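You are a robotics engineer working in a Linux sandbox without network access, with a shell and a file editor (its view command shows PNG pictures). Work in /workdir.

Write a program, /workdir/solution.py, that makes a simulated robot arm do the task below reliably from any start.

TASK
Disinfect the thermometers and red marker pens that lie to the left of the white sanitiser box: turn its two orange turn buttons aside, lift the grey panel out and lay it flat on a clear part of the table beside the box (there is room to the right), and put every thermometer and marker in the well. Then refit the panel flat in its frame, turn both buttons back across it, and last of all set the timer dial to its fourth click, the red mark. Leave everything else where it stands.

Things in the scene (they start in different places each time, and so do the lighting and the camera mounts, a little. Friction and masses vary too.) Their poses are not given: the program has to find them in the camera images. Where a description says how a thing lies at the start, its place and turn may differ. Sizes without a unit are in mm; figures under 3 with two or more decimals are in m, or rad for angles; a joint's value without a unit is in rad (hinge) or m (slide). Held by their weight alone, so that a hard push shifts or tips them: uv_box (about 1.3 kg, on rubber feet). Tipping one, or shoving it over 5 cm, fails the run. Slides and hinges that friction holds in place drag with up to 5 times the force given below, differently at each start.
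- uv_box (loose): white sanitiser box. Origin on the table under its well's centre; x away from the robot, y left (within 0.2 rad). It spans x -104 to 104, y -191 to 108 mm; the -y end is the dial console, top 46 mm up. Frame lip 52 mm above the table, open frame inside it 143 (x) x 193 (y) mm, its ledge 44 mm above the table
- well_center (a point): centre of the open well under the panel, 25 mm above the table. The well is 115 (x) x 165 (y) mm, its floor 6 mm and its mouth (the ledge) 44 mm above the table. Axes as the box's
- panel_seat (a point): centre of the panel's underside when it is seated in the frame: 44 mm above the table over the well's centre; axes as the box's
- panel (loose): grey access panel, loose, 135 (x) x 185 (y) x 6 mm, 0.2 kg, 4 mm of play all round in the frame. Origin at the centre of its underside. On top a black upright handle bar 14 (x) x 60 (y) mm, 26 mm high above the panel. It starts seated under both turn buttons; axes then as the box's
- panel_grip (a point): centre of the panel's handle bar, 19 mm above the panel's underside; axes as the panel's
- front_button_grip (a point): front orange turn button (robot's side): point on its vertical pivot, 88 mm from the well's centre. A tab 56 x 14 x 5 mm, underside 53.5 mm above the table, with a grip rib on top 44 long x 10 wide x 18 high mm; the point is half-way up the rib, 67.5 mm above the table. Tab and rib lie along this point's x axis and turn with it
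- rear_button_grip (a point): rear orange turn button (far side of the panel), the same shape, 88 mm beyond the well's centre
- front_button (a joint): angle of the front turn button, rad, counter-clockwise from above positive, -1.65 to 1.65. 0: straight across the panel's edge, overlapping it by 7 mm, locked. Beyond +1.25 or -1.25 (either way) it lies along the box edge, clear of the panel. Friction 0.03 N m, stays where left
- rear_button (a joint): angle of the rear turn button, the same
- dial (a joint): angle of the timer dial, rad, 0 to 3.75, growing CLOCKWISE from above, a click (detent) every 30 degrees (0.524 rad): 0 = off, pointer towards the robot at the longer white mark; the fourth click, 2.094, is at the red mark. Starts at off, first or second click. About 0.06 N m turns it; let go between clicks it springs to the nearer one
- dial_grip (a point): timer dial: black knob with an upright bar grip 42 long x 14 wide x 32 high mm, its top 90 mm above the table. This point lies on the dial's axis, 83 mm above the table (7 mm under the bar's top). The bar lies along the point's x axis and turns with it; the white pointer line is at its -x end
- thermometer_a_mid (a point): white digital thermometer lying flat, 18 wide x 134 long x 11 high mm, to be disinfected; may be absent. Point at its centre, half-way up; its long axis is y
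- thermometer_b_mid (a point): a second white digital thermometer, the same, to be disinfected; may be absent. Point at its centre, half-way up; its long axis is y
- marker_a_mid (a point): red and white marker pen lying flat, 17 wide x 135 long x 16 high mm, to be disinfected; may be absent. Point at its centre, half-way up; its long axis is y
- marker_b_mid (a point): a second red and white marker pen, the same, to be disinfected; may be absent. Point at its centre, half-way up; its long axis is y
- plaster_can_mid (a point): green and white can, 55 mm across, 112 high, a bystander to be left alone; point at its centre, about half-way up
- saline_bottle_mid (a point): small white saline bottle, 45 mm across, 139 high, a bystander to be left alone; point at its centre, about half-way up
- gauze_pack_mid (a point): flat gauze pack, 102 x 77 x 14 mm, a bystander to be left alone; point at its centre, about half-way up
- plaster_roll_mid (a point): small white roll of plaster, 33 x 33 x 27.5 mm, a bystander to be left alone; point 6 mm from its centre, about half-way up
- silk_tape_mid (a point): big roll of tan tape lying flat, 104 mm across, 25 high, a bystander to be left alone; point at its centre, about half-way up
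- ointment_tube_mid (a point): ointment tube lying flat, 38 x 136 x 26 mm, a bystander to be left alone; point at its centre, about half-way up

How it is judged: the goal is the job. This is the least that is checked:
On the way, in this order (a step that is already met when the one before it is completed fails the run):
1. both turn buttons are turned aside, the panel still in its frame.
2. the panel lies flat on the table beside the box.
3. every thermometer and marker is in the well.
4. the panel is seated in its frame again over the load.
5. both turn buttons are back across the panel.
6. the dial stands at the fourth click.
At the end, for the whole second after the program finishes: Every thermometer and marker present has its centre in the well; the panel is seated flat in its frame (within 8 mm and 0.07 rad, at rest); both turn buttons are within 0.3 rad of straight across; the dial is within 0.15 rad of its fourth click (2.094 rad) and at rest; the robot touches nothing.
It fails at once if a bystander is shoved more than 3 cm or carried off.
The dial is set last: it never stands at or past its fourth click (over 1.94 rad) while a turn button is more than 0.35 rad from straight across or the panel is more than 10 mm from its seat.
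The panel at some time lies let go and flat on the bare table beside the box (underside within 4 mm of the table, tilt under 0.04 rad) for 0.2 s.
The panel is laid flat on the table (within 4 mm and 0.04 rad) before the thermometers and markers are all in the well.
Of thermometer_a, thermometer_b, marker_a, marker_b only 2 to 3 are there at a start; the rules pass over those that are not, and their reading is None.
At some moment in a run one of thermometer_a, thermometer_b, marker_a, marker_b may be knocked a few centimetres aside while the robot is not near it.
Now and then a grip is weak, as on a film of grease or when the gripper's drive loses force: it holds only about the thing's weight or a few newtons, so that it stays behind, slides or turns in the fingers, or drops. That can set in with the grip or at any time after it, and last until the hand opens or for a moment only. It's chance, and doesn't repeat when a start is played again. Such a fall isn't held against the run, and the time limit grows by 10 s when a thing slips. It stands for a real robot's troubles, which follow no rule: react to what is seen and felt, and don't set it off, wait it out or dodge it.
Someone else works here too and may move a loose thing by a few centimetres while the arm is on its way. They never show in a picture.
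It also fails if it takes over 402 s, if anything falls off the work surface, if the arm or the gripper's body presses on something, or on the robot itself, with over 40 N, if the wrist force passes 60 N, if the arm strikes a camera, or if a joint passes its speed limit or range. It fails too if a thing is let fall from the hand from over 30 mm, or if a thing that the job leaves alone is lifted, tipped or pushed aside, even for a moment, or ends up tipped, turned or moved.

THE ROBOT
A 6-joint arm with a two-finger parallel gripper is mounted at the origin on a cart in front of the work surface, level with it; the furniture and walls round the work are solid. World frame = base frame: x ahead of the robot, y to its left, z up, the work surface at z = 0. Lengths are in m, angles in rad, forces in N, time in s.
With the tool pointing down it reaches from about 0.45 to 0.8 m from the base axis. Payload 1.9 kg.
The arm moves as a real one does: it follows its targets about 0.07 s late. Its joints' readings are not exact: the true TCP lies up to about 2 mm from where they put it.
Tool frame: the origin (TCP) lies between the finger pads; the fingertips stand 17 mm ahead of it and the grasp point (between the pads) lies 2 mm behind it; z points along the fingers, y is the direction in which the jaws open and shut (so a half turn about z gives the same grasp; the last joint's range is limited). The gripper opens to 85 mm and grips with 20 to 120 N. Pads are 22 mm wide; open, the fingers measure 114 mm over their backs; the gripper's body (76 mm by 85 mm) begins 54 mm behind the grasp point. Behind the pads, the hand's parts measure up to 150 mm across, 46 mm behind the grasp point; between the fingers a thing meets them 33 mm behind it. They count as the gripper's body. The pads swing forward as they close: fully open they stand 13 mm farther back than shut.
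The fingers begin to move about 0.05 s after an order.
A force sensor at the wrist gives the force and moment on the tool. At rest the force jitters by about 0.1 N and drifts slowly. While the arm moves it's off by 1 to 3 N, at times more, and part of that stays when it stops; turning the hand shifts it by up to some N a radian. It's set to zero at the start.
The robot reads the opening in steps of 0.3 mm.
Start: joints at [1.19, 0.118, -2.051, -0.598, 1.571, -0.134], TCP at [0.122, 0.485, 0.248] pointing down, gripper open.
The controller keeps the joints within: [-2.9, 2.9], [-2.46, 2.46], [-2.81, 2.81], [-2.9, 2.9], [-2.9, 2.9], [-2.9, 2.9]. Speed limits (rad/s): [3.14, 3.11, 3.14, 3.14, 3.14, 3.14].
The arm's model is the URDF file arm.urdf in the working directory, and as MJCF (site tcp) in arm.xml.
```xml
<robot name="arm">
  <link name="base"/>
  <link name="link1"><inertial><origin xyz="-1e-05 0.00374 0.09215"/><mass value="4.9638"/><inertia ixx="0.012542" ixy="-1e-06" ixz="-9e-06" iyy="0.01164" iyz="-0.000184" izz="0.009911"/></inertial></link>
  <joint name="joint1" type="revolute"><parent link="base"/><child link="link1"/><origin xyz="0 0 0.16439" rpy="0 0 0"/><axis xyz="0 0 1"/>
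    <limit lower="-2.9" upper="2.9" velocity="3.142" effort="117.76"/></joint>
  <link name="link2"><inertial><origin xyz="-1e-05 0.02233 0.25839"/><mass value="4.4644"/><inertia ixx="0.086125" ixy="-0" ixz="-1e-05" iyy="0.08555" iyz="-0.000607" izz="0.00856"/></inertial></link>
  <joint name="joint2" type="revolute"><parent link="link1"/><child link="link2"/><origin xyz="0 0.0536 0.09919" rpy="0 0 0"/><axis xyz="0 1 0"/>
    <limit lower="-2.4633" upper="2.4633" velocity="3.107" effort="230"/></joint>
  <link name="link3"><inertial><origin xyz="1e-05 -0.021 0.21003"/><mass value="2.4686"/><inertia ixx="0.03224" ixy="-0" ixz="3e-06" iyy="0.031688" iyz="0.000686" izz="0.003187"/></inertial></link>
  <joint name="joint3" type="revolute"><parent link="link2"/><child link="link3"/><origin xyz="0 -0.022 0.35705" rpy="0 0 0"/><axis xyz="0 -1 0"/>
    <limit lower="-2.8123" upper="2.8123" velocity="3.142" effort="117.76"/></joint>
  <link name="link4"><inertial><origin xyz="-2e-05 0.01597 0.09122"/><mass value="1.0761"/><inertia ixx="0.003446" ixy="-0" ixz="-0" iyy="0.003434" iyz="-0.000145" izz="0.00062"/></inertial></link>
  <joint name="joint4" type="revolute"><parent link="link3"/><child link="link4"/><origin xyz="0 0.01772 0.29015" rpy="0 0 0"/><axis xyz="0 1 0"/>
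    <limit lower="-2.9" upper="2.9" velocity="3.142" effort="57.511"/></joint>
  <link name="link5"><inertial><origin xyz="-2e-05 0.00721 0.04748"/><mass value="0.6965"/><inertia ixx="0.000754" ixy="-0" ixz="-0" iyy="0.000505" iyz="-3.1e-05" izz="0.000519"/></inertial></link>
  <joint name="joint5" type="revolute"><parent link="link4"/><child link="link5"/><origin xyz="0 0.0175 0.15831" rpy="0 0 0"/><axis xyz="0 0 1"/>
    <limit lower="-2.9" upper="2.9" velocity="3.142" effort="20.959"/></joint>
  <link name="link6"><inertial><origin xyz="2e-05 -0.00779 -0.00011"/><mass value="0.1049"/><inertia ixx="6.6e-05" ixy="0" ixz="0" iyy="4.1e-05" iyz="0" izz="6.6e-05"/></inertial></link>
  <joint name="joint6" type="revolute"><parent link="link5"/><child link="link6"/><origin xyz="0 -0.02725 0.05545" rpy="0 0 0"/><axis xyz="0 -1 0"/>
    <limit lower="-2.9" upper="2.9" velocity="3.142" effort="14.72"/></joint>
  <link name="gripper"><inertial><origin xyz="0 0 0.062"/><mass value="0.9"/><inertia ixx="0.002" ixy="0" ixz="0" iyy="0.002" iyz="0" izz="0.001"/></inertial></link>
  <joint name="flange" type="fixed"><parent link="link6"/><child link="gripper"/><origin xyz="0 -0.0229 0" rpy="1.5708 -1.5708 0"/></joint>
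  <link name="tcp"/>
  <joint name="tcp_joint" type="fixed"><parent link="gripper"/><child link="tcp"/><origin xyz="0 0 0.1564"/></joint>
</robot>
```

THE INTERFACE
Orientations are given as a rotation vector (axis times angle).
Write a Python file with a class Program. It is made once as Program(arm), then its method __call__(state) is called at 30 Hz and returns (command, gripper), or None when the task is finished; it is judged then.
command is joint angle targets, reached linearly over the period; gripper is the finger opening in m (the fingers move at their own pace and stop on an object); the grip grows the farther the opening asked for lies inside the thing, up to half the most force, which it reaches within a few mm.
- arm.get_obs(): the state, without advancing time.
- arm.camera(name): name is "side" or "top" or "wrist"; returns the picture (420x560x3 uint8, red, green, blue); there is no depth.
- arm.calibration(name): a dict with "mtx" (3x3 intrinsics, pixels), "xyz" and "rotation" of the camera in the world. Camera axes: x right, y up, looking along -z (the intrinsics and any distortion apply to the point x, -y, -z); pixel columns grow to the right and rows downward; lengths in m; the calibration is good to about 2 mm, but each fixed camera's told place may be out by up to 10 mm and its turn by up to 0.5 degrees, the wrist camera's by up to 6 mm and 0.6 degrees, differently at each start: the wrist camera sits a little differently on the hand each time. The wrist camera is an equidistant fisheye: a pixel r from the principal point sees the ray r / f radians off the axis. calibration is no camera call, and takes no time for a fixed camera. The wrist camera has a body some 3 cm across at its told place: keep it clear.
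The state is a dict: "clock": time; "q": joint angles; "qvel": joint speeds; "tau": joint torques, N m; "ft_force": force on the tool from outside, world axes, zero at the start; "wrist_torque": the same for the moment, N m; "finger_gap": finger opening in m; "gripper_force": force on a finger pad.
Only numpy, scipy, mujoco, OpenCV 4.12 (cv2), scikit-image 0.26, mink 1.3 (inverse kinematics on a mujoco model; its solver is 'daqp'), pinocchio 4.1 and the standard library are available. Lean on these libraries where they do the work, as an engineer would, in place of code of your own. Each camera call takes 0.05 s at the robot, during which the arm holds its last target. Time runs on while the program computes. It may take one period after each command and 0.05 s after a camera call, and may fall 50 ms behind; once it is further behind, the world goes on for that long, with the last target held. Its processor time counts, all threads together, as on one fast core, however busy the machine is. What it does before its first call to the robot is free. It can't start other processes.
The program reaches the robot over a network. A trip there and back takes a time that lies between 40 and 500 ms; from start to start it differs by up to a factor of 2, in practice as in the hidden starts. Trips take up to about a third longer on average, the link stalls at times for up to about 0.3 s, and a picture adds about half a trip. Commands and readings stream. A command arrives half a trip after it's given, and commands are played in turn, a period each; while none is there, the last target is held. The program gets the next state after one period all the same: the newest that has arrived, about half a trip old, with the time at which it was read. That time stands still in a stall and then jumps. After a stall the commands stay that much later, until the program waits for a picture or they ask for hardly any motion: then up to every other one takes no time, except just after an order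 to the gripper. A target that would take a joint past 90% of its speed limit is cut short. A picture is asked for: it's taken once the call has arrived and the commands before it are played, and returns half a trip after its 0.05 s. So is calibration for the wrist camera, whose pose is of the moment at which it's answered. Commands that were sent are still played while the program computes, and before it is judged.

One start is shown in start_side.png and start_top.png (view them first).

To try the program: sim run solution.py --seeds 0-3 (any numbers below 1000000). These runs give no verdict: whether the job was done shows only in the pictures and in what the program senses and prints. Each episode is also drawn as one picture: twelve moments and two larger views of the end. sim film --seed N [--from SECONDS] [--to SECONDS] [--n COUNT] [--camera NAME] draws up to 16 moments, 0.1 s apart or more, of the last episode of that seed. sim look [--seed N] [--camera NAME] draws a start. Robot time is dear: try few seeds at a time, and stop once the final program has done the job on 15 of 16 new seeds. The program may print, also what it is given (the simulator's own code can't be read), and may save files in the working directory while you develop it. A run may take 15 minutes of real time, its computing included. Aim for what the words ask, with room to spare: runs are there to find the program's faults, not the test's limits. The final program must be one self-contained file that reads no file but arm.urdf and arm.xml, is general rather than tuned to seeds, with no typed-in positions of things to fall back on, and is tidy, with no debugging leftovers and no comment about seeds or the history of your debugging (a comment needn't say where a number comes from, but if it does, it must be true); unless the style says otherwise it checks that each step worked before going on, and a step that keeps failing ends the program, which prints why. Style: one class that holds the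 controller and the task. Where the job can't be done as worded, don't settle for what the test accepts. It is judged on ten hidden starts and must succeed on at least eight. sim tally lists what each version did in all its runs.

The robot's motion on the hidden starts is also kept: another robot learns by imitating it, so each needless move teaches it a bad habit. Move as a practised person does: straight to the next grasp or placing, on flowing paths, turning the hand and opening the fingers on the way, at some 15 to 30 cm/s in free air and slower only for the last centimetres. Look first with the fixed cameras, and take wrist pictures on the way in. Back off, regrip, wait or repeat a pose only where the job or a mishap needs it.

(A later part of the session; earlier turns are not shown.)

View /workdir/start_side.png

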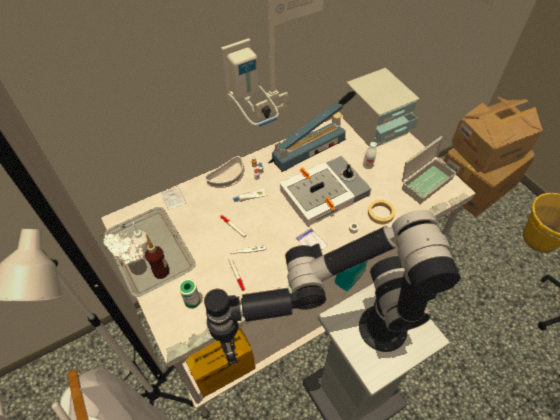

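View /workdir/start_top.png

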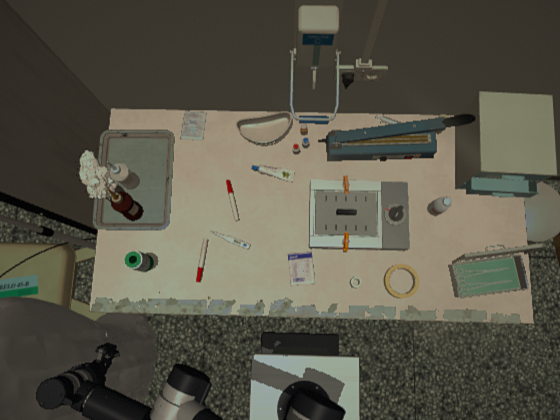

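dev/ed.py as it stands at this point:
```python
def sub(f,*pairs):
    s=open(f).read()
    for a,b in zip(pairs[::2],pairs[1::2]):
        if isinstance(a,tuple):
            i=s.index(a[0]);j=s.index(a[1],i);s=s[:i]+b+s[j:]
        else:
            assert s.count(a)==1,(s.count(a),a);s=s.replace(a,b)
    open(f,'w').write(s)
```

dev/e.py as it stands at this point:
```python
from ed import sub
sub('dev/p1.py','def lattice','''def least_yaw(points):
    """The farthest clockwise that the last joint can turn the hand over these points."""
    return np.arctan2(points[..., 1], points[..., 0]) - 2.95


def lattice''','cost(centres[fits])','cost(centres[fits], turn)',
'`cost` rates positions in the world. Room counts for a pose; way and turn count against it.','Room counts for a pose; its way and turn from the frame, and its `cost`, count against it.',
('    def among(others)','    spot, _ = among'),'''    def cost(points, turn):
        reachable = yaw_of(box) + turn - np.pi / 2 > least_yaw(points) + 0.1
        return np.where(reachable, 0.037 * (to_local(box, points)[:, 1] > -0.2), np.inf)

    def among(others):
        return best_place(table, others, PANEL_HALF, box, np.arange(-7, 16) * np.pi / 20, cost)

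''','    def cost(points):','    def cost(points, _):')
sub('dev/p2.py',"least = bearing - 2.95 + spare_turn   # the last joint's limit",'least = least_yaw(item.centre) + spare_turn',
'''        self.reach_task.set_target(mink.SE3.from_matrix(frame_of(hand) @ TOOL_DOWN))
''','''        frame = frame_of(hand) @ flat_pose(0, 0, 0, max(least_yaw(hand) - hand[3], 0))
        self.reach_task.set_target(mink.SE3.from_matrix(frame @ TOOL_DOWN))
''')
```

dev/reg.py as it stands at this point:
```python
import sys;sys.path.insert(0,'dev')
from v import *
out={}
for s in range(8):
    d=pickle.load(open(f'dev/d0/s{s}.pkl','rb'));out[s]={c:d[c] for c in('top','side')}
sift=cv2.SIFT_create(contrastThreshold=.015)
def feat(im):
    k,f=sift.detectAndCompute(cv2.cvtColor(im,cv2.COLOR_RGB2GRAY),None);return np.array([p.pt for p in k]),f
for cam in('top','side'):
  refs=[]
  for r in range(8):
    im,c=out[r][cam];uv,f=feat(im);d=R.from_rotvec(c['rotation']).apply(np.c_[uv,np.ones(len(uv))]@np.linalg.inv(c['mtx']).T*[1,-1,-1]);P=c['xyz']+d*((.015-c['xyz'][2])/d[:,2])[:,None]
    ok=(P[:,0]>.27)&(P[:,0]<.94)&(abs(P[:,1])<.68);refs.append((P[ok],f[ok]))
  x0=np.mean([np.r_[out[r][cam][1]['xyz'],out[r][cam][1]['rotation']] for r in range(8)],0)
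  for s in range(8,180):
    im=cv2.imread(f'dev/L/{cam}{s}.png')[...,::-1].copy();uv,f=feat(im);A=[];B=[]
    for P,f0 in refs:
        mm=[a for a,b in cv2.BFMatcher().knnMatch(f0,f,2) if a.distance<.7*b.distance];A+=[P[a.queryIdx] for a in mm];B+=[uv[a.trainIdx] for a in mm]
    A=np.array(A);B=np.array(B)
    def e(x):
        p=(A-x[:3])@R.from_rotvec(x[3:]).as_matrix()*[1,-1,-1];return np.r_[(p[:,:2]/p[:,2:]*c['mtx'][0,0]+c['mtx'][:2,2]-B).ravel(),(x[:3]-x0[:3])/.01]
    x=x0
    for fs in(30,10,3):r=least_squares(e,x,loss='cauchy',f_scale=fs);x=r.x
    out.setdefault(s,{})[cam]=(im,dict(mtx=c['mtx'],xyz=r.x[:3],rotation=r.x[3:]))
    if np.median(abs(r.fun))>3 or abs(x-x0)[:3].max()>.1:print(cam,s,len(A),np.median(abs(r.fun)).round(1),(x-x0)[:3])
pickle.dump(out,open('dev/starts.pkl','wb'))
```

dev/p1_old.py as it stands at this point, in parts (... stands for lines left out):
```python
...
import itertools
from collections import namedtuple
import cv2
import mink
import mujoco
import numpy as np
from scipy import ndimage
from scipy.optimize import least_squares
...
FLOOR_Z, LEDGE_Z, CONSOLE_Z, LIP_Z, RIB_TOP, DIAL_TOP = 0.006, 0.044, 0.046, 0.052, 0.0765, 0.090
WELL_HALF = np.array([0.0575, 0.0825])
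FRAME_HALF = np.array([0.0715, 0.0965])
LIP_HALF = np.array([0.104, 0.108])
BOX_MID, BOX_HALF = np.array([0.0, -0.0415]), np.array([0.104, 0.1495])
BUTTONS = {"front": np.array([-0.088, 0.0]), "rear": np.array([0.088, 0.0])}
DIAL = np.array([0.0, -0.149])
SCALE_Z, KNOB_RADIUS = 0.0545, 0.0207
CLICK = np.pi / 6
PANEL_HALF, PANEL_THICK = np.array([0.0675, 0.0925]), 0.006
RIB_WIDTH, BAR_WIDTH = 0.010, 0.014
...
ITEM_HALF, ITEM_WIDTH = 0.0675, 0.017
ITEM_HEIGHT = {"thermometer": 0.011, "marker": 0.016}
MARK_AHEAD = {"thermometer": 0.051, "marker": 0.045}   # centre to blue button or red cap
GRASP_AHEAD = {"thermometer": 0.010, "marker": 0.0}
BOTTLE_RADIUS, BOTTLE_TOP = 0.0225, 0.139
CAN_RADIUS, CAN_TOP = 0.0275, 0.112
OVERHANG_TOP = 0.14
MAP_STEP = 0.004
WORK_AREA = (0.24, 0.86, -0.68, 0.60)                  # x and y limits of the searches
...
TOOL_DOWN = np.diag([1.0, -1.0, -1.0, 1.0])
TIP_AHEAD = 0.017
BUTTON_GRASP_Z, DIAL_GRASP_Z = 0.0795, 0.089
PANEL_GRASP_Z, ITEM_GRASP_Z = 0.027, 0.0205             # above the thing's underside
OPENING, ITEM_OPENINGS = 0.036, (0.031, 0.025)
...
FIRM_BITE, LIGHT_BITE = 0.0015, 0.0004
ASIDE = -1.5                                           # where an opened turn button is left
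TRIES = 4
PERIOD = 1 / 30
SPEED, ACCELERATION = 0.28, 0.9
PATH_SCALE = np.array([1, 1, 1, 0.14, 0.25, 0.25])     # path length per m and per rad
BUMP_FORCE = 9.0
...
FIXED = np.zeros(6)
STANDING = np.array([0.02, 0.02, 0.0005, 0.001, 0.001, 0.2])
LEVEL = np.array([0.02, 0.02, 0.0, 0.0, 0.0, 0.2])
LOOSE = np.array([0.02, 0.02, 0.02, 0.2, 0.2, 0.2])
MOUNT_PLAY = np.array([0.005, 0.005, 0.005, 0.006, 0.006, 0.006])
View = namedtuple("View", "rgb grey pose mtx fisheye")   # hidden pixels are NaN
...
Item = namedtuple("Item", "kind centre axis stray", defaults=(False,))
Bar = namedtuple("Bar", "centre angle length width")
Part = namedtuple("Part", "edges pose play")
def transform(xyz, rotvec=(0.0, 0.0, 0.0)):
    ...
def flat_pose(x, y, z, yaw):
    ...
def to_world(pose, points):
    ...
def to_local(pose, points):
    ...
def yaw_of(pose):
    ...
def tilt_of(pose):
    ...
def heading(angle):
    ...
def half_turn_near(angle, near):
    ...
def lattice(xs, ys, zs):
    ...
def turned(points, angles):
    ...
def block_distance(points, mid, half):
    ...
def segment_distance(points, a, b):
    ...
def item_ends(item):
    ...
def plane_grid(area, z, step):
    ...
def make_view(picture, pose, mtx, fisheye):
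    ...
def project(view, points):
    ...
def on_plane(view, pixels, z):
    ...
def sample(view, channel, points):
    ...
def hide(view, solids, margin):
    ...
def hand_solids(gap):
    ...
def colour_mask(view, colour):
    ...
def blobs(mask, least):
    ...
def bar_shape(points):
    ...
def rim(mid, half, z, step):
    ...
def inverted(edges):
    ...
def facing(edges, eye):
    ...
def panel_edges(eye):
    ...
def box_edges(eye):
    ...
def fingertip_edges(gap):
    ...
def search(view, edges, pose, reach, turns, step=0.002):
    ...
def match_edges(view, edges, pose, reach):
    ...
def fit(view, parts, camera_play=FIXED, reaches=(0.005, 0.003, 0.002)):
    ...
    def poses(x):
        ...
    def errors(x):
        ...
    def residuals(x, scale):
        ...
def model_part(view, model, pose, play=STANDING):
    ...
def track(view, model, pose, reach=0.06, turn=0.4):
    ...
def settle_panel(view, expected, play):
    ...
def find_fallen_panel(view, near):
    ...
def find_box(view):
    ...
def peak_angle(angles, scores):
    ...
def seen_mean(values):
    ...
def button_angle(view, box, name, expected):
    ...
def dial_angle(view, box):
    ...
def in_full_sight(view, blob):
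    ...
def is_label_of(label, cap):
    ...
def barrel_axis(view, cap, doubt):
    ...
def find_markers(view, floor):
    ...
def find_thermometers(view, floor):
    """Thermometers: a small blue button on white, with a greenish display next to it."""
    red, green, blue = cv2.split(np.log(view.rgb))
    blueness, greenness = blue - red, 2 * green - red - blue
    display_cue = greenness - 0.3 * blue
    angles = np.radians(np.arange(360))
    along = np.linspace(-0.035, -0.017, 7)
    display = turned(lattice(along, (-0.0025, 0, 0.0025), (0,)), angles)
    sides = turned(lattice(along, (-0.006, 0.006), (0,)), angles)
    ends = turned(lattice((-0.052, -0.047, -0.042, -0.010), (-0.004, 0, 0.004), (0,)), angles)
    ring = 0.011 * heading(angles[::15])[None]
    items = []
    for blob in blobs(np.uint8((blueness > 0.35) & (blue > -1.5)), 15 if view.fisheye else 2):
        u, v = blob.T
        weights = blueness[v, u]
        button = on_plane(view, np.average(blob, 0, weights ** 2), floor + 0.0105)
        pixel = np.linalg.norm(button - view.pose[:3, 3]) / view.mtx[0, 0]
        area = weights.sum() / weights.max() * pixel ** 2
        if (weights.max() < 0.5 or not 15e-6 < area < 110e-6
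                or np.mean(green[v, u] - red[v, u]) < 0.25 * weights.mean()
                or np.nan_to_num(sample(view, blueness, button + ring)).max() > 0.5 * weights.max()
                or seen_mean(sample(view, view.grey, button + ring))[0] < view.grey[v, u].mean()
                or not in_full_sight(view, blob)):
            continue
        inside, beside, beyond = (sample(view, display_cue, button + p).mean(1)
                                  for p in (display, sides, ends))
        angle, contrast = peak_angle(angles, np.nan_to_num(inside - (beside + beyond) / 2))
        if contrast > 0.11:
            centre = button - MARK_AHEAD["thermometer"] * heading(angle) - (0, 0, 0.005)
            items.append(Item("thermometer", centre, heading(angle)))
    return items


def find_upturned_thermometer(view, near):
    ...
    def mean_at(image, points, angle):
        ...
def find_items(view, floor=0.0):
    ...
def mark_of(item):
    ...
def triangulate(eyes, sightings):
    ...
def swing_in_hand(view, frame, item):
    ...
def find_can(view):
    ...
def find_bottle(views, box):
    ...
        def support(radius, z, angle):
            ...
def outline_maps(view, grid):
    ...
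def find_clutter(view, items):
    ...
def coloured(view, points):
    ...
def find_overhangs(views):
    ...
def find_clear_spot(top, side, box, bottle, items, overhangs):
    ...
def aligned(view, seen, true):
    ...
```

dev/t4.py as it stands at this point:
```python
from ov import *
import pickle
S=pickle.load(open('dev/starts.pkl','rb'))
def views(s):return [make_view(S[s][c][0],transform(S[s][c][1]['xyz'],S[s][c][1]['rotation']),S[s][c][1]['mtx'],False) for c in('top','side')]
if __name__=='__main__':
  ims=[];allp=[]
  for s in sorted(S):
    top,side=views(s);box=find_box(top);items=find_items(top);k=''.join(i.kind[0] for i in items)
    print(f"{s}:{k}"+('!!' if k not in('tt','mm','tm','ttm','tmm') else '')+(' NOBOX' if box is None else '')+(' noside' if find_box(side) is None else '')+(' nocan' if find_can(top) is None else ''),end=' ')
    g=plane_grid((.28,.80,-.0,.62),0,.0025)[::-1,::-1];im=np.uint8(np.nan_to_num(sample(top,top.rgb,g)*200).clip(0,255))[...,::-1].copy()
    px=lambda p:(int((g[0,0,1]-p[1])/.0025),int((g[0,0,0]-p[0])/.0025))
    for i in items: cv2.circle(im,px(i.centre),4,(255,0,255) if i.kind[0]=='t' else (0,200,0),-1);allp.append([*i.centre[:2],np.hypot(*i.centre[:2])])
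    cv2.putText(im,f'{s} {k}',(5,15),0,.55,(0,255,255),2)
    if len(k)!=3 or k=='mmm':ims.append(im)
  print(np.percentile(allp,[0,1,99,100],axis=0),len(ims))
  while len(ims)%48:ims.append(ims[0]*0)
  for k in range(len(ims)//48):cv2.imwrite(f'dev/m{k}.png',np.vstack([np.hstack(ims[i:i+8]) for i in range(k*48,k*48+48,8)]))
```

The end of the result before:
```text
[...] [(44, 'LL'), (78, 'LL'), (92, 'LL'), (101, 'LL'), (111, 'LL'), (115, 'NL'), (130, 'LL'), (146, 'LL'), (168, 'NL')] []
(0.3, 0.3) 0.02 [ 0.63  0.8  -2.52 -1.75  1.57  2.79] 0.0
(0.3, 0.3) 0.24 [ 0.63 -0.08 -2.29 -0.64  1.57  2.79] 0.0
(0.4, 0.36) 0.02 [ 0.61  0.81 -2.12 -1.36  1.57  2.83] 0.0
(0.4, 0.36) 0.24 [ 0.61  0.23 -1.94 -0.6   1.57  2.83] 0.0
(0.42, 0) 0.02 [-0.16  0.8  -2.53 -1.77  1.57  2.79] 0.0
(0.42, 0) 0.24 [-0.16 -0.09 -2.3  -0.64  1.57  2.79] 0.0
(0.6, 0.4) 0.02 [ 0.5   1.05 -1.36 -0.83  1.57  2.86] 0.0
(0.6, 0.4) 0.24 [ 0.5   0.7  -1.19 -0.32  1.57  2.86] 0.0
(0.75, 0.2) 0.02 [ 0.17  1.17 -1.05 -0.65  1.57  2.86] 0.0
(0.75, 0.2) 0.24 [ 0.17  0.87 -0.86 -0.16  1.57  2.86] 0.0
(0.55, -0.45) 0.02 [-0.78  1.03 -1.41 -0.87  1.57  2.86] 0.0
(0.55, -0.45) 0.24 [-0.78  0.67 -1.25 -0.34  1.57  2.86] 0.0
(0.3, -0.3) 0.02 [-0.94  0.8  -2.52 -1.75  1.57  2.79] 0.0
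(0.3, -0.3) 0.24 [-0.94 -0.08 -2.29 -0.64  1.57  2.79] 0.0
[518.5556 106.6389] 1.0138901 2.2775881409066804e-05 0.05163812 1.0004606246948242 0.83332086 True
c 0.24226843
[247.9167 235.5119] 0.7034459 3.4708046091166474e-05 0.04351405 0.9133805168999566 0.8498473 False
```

```bash
cd /workdir && awk 'length>100{print FNR": "$0}' solution.py; md5sum solution.py; sim run solution.py --seeds 206; sim run solution.py --seeds 208-211
```

```text
45671765553c9069b672d785da8cf186  solution.py
seed 206: ran (85.99 s, 1.2 s of it while the program computed)
  peaks (forces smoothed over 0.04 s; joint_speed as a share of its limit): {'wrist_N': 9.37, 'joint_speed': 0.57}; upsets: ['thermometer_a was moved 22 mm at 16.8 s', 'thermometer_b knocked at 63.5 s']
  printed:
    The thermometer slipped from the fingers.
    The marker slipped from the fingers.
    Done: 3 items in the well, panel locked, dial at 2.11 rad.
seed 206 drawn, picture: /workdir/pics/film_51_206.png
1 run
seed 208: ran (67.44 s, 0.91 s of it while the program computed)
  peaks (forces smoothed over 0.04 s; joint_speed as a share of its limit): {'wrist_N': 15.98, 'joint_speed': 0.57}; upsets: ['thermometer_b knocked at 35.8 s']
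  printed:
    Done: 3 items in the well, panel locked, dial at 2.09 rad.
seed 209: stopped at 25.21 s: the force at the wrist passed 60 N (25.21 s, 0.7 s of it while the program computed)
  peaks (forces smoothed over 0.04 s; joint_speed as a share of its limit): {'wrist_N': 60.05, 'joint_speed': 0.54}
seed 210: ran (71.66 s, 0.99 s of it while the program computed)
  peaks (forces smoothed over 0.04 s; joint_speed as a share of its limit): {'wrist_N': 12.59, 'joint_speed': 0.57}; upsets: ['thermometer_a was moved 23 mm at 22.5 s', 'marker_a knocked at 47.9 s']
  printed:
    Done: 3 items in the well, panel locked, dial at 2.10 rad.
seed 211: ran (65.03 s, 1.01 s of it while the program computed)
  peaks (forces smoothed over 0.04 s; joint_speed as a share of its limit): {'wrist_N': 8.0, 'joint_speed': 0.54}; upsets: ['thermometer_a was moved 22 mm at 3.0 s', 'thermometer_b knocked at 30.2 s']
  printed:
    Done: 2 items in the well, panel locked, dial at 2.11 rad.
seed 208 drawn, picture: /workdir/pics/film_55_208.png
seed 209 drawn, picture: /workdir/pics/film_55_209.png
seed 210 drawn, picture: /workdir/pics/film_55_210.png
seed 211 drawn, picture: /workdir/pics/film_55_211.png
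4 run
```

View /workdir/pics/film_55_209.png

```bash
cd /workdir && f=$(sim film --seed 209 --from 22.5 --to 25.2 --n 12 --camera wrist| sed 's/picture: //'); cp $f dev/f.png
```

View /workdir/dev/f.png

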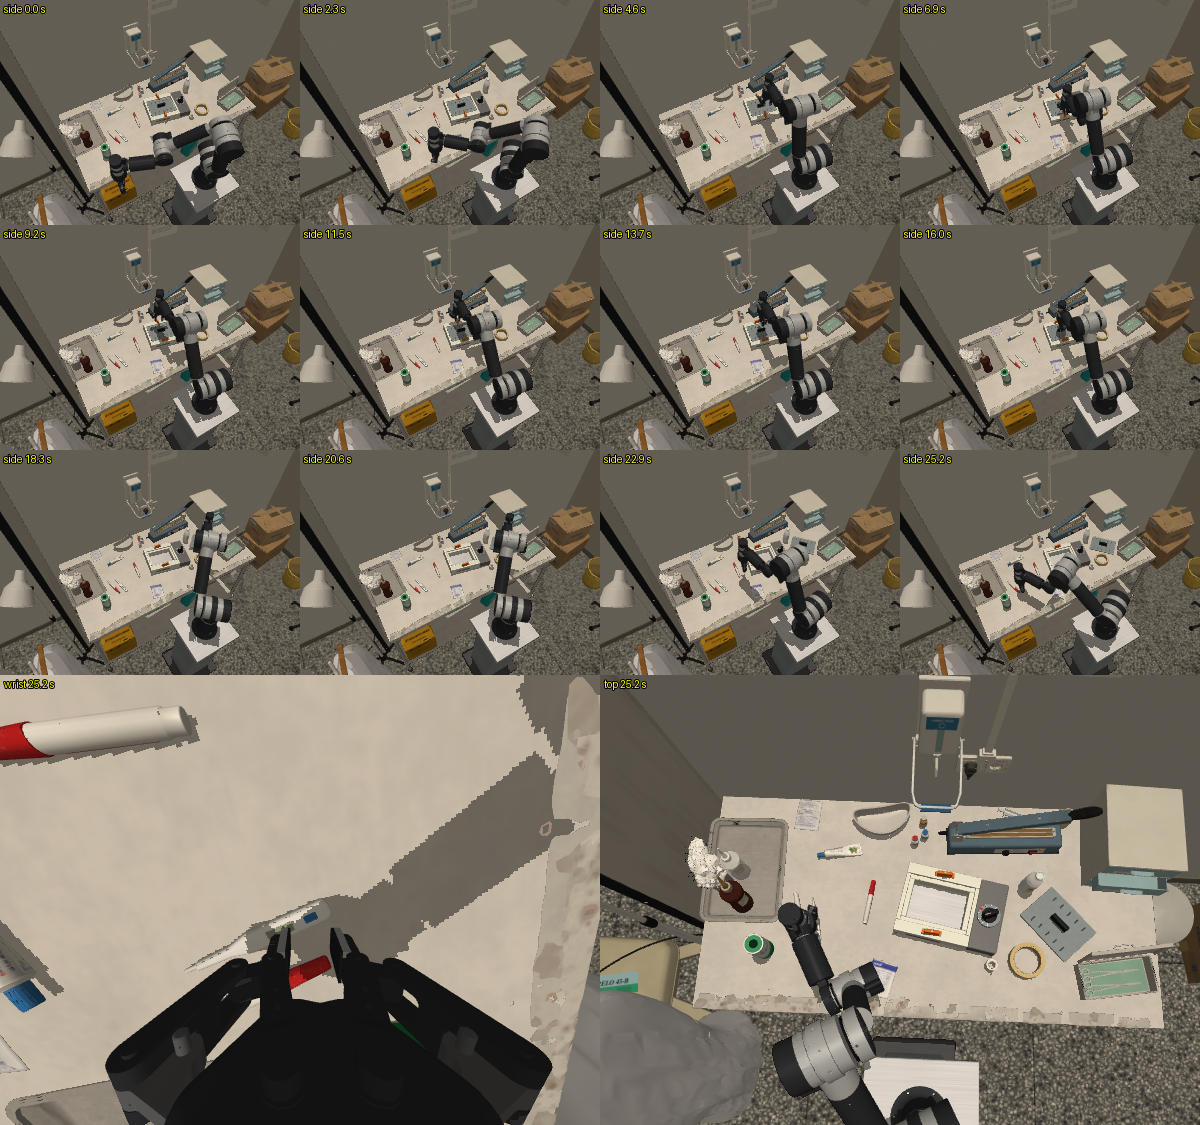

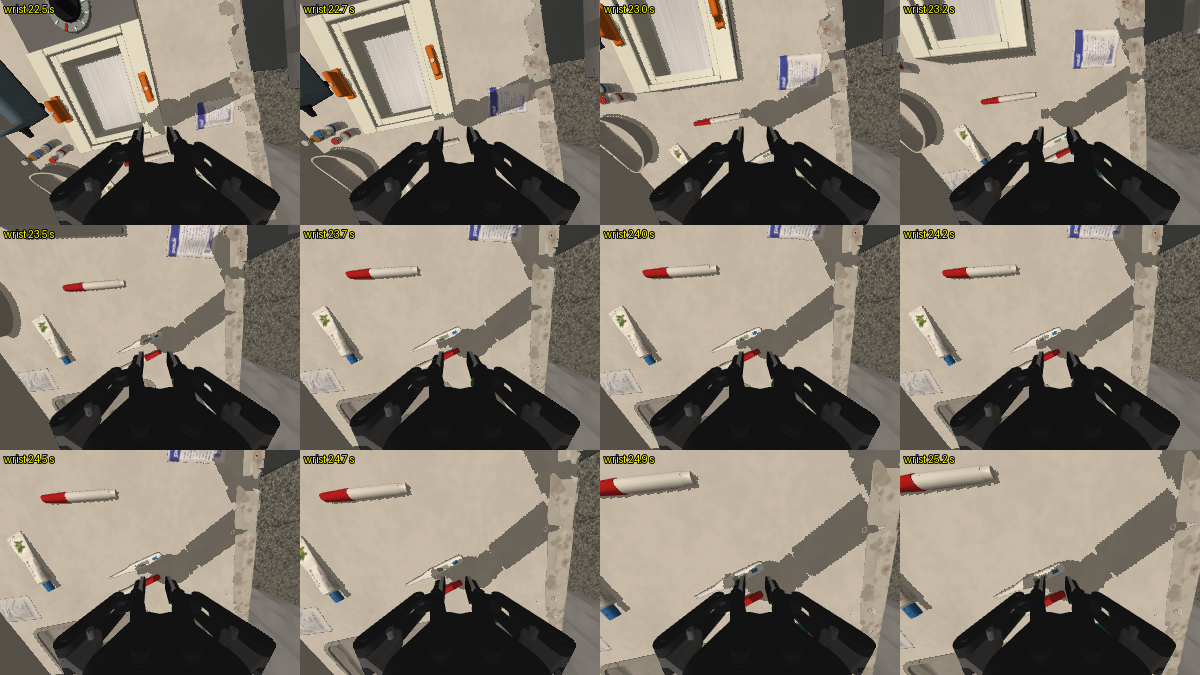

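```bash
cd /workdir && for s in $(seq 180 211); do for c in top side; do f=$(sim look --seed $s --camera $c | sed 's/picture: //'); mv $f dev/L/$c$s.png; done; done; sed -i 's/range(8,180)/range(8,212)/' dev/reg.py; python3 dev/reg.py >/dev/null
cat > dev/t7.py <<'E'
import sys;sys.argv=sys.argv[:1]
exec(open('dev/t5.py').read().split('crops=[]')[0])
angles=np.radians(np.arange(360));along=np.linspace(-0.035,-0.017,7)
G=[turned(p,angles) for p in(lattice(along,(-.0025,0,.0025),(0,)),lattice(along,(-.006,),(0,)),lattice(along,(.006,),(0,)),lattice((-.052,-.047,-.042),(-.004,0,.004),(0,)),lattice((-.010,),(-.004,0,.004),(0,)))]
R=[]
for name,im,mk in D:
    v=mk(im);r,g,b=cv2.split(np.log(v.rgb))
    for it in find_thermometers(v,0):
        if np.hypot(*it.centre[:2])>.78 or it.centre[0]<.24:continue
        out=[]
        for clip,k in((-9,.3),(-.08,.3),(-.08,.15),(-.08,.5)):
            gr=2*g-r-b;cue=np.maximum(gr,clip)-k*(b if clip<-1 else np.maximum(r,b))
            I,L,Rr,F,N=(sample(v,cue,mark_of(it)+p).mean(1) for p in G)
            mean=(L+Rr)/4+F*.375+N/8
            for sc in(I-mean,I-np.max([L,Rr,F],0),I-(mean+np.max([L,Rr,F],0))/2,I-np.maximum((L+Rr)/2,.75*F+.25*N)):
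                sc=ndimage.gaussian_filter1d(np.nan_to_num(sc),3,mode='wrap');a=sc.argmax();out.append((a,sc[a]/it.stray[0],np.roll(sc,-a)[30:-30].max()/it.stray[0]))
        R.append((name,v.fisheye,np.array(out)))
for j in range(16):
    print(j//4,j%4,end=' ')
    for fe in(False,True):
        X=[(n,o) for n,f,o in R if f==fe];A=np.array([o[j] for n,o in X]);ra=A[:,2]/A[:,1]
        print('| peak',np.percentile(A[:,1],[0,2,50]),'ratio',np.sort(ra)[[-1,-6,-15]],X[ra.argmax()][0],[n for n,o in X if abs((o[j,0]-o[6,0]+180)%360-180)>10],end=' ')
    print()
E
python3 dev/t7.py
```

```text
0 0 | peak [0.15  0.17  0.231] ratio [0.925 0.646 0.469] L96 ['L181', 'L209', 't103a.17', 't103a.21', 't103a.25', 't103a.29', 't2.15'] | peak [0.182 0.212 0.265] ratio [0.893 0.438 0.324] w2.13 [] 
0 1 | peak [0.108 0.124 0.165] ratio [0.71  0.159 0.126] t103.15 [] | peak [0.089 0.149 0.207] ratio [0.342 0.133 0.089] w101.14 [] 
0 2 | peak [0.131 0.148 0.199] ratio [0.96  0.836 0.269] t103a.21 ['L181', 't2.15'] | peak [0.136 0.187 0.232] ratio [0.477 0.289 0.193] w2.13 [] 
0 3 | peak [0.126 0.142 0.192] ratio [0.646 0.26  0.172] t206.22 [] | peak [0.136 0.191 0.228] ratio [0.379 0.218 0.155] w101.14 [] 
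1 0 | peak [0.148 0.16  0.223] ratio [0.468 0.308 0.272] t101.16 [] | peak [0.178 0.207 0.256] ratio [0.604 0.354 0.289] w101.14 [] 
1 1 | peak [0.103 0.115 0.159] ratio [0.371 0.16  0.128] t206.22 [] | peak [0.085 0.137 0.197] ratio [0.359 0.131 0.088] w101.14 [] 
1 2 | peak [0.128 0.137 0.19 ] ratio [0.367 0.212 0.169] t206.22 [] | peak [0.131 0.183 0.224] ratio [0.43  0.247 0.182] w101.14 [] 
1 3 | peak [0.123 0.132 0.184] ratio [0.406 0.205 0.167] t206.22 [] | peak [0.132 0.182 0.221] ratio [0.396 0.199 0.156] w101.14 [] 
2 0 | peak [0.118 0.132 0.181] ratio [0.346 0.204 0.178] t206.22 [] | peak [0.157 0.163 0.203] ratio [0.365 0.22  0.17 ] w101.14 [] 
2 1 | peak [0.083 0.098 0.131] ratio [0.217 0.103 0.083] t206.22 [] | peak [0.109 0.132 0.156] ratio [0.233 0.07  0.05 ] w101.14 [] 
2 2 | peak [0.102 0.116 0.156] ratio [0.271 0.135 0.115] t206.22 [] | peak [0.133 0.149 0.18 ] ratio [0.252 0.155 0.11 ] w101.14 [] 
2 3 | peak [0.1   0.112 0.153] ratio [0.317 0.146 0.112] t206.22 [] | peak [0.135 0.15  0.177] ratio [0.263 0.121 0.094] w101.14 [] 
3 0 | peak [0.176 0.194 0.279] ratio [0.613 0.444 0.366] t101.16 [] | peak [0.204 0.255 0.332] ratio [0.815 0.444 0.391] w101.14 [] 
3 1 | peak [0.125 0.133 0.193] ratio [0.509 0.213 0.188] t206.22 [] | peak [0.049 0.123 0.251] ratio [0.48  0.194 0.129] w101.14 [] 
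3 2 | peak [0.152 0.163 0.235] ratio [0.486 0.296 0.237] t206.22 [] | peak [0.127 0.196 0.292] ratio [0.629 0.33  0.233] w101.14 [] 
3 3 | peak [0.141 0.156 0.223] ratio [0.548 0.252 0.232] t206.22 [] | peak [0.125 0.205 0.279] ratio [0.525 0.262 0.208] w101.14 []
```

```bash
cd /workdir && cp dev/p1.py dev/p1_old.py; cat > dev/e.py <<'E'
from ed import sub
sub('dev/p1.py','    display_cue = greenness - 0.3 * blue\n','''    # Clipped, so that the table next to a red cap does not look green by contrast.
    display_cue = np.maximum(greenness, -0.08) - 0.15 * np.maximum(red, blue)
''',('    sides = turned(lattice(along','    ring = '),'''    across = (-0.004, 0, 0.004)
    borders = [turned(lattice(xs, ys, (0,)), angles) for xs, ys in (
        (along, (-0.006,)), (along, (0.006,)), ((-0.052, -0.047, -0.042), across))]
''',('        inside, beside, beyond','            centre = button'),'''        inside, *around = (sample(view, display_cue, button + points).mean(1)
                           for points in (display, *borders))
        scores = inside - (np.mean(around, axis=0) + np.max(around, axis=0)) / 2
        angle, contrast = peak_angle(angles, np.nan_to_num(scores))
        if contrast > 0.065 * peak:
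''')
sub('dev/t4.py',"cv2.circle(im,px(i.centre),4,(255,0,255) if i.kind[0]=='t' else (0,200,0),-1)","[cv2.circle(im,px(e),2,(255,0,255) if i.kind[0]=='t' else (0,160,0),-1) for e in item_ends(i)]","if len(k)!=3 or k=='mmm':","if s>203 or min(segment_distance(np.linspace(*item_ends(a)),*item_ends(b)).min() for a,b in itertools.combinations(items,2))<.046:")
E
PYTHONPATH=dev python3 dev/e.py; python3 dev/t5.py 0 0.25 | grep -E 'NEW|miss|veil';python3 dev/t4.py | tr ' ' '\n' | grep -B1 -E '!!|NO|no'
```

View /workdir/dev/m0.png

```text
veil 0.0
NEW L181 thermometer [0.369 0.295] [ 1.252  0.116 24.155  0.587]
NEW L209 thermometer [0.528 0.326] [ 0.919  0.178 31.91   0.523]
NEW t103a.17 thermometer [ 0.511 -0.103] [ 1.04   0.146 29.696  0.561]
NEW t103a.21 thermometer [ 0.511 -0.103] [ 1.03   0.153 29.979  0.559]
NEW t103a.25 thermometer [ 0.512 -0.103] [ 1.006  0.154 35.693  0.551]
NEW t103a.29 thermometer [ 0.512 -0.103] [ 0.996  0.156 35.709  0.547]
NEW t2.15 thermometer [ 0.52  -0.073] [ 0.925  0.159 25.17   0.568]
NEW w24.14 thermometer [0.756 0.009] [ 0.295  0.068 15.677  0.418]
NEW w24a.19 thermometer [0.758 0.013] [ 0.3    0.066 16.966  0.393]
974 miss 7 L181t L209t t103a.17t t103a.21t t103a.25t t103a.29t t2.15t
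veil 0.25
NEW L181 thermometer [0.369 0.294] [ 0.786  0.136 31.017  0.53 ]
NEW L209 thermometer [0.528 0.326] [ 0.629  0.191 32.084  0.509]
NEW t103a.17 thermometer [ 0.512 -0.103] [ 0.65   0.183 36.459  0.51 ]
NEW t103a.21 thermometer [ 0.512 -0.103] [ 0.657  0.167 35.583  0.5  ]
NEW t103a.25 thermometer [ 0.511 -0.103] [ 0.621  0.178 37.985  0.503]
NEW t103a.29 thermometer [ 0.511 -0.103] [ 0.633  0.17  36.871  0.509]
NEW t2.15 thermometer [ 0.52  -0.073] [ 0.617  0.177 26.206  0.538]
NEW w24.22 marker [ 0.686 -0.237] [ 0.458  0.111  8.282 32.764]
NEW w29.14 marker [ 0.697 -0.23 ] [ 0.571  0.179 12.021 38.761]
NEW w44.2 thermometer [0.332 0.299] [ 0.523  0.185 13.658  0.482]
974 miss 17 L181t L209t w1.14m w100.7t w100.22m w102.2m t103a.17t t103a.21t t103a.25t t103a.29t w19.6m t2.15t w20.13m w203.24m w206.28m w24.15m w9.6m
```

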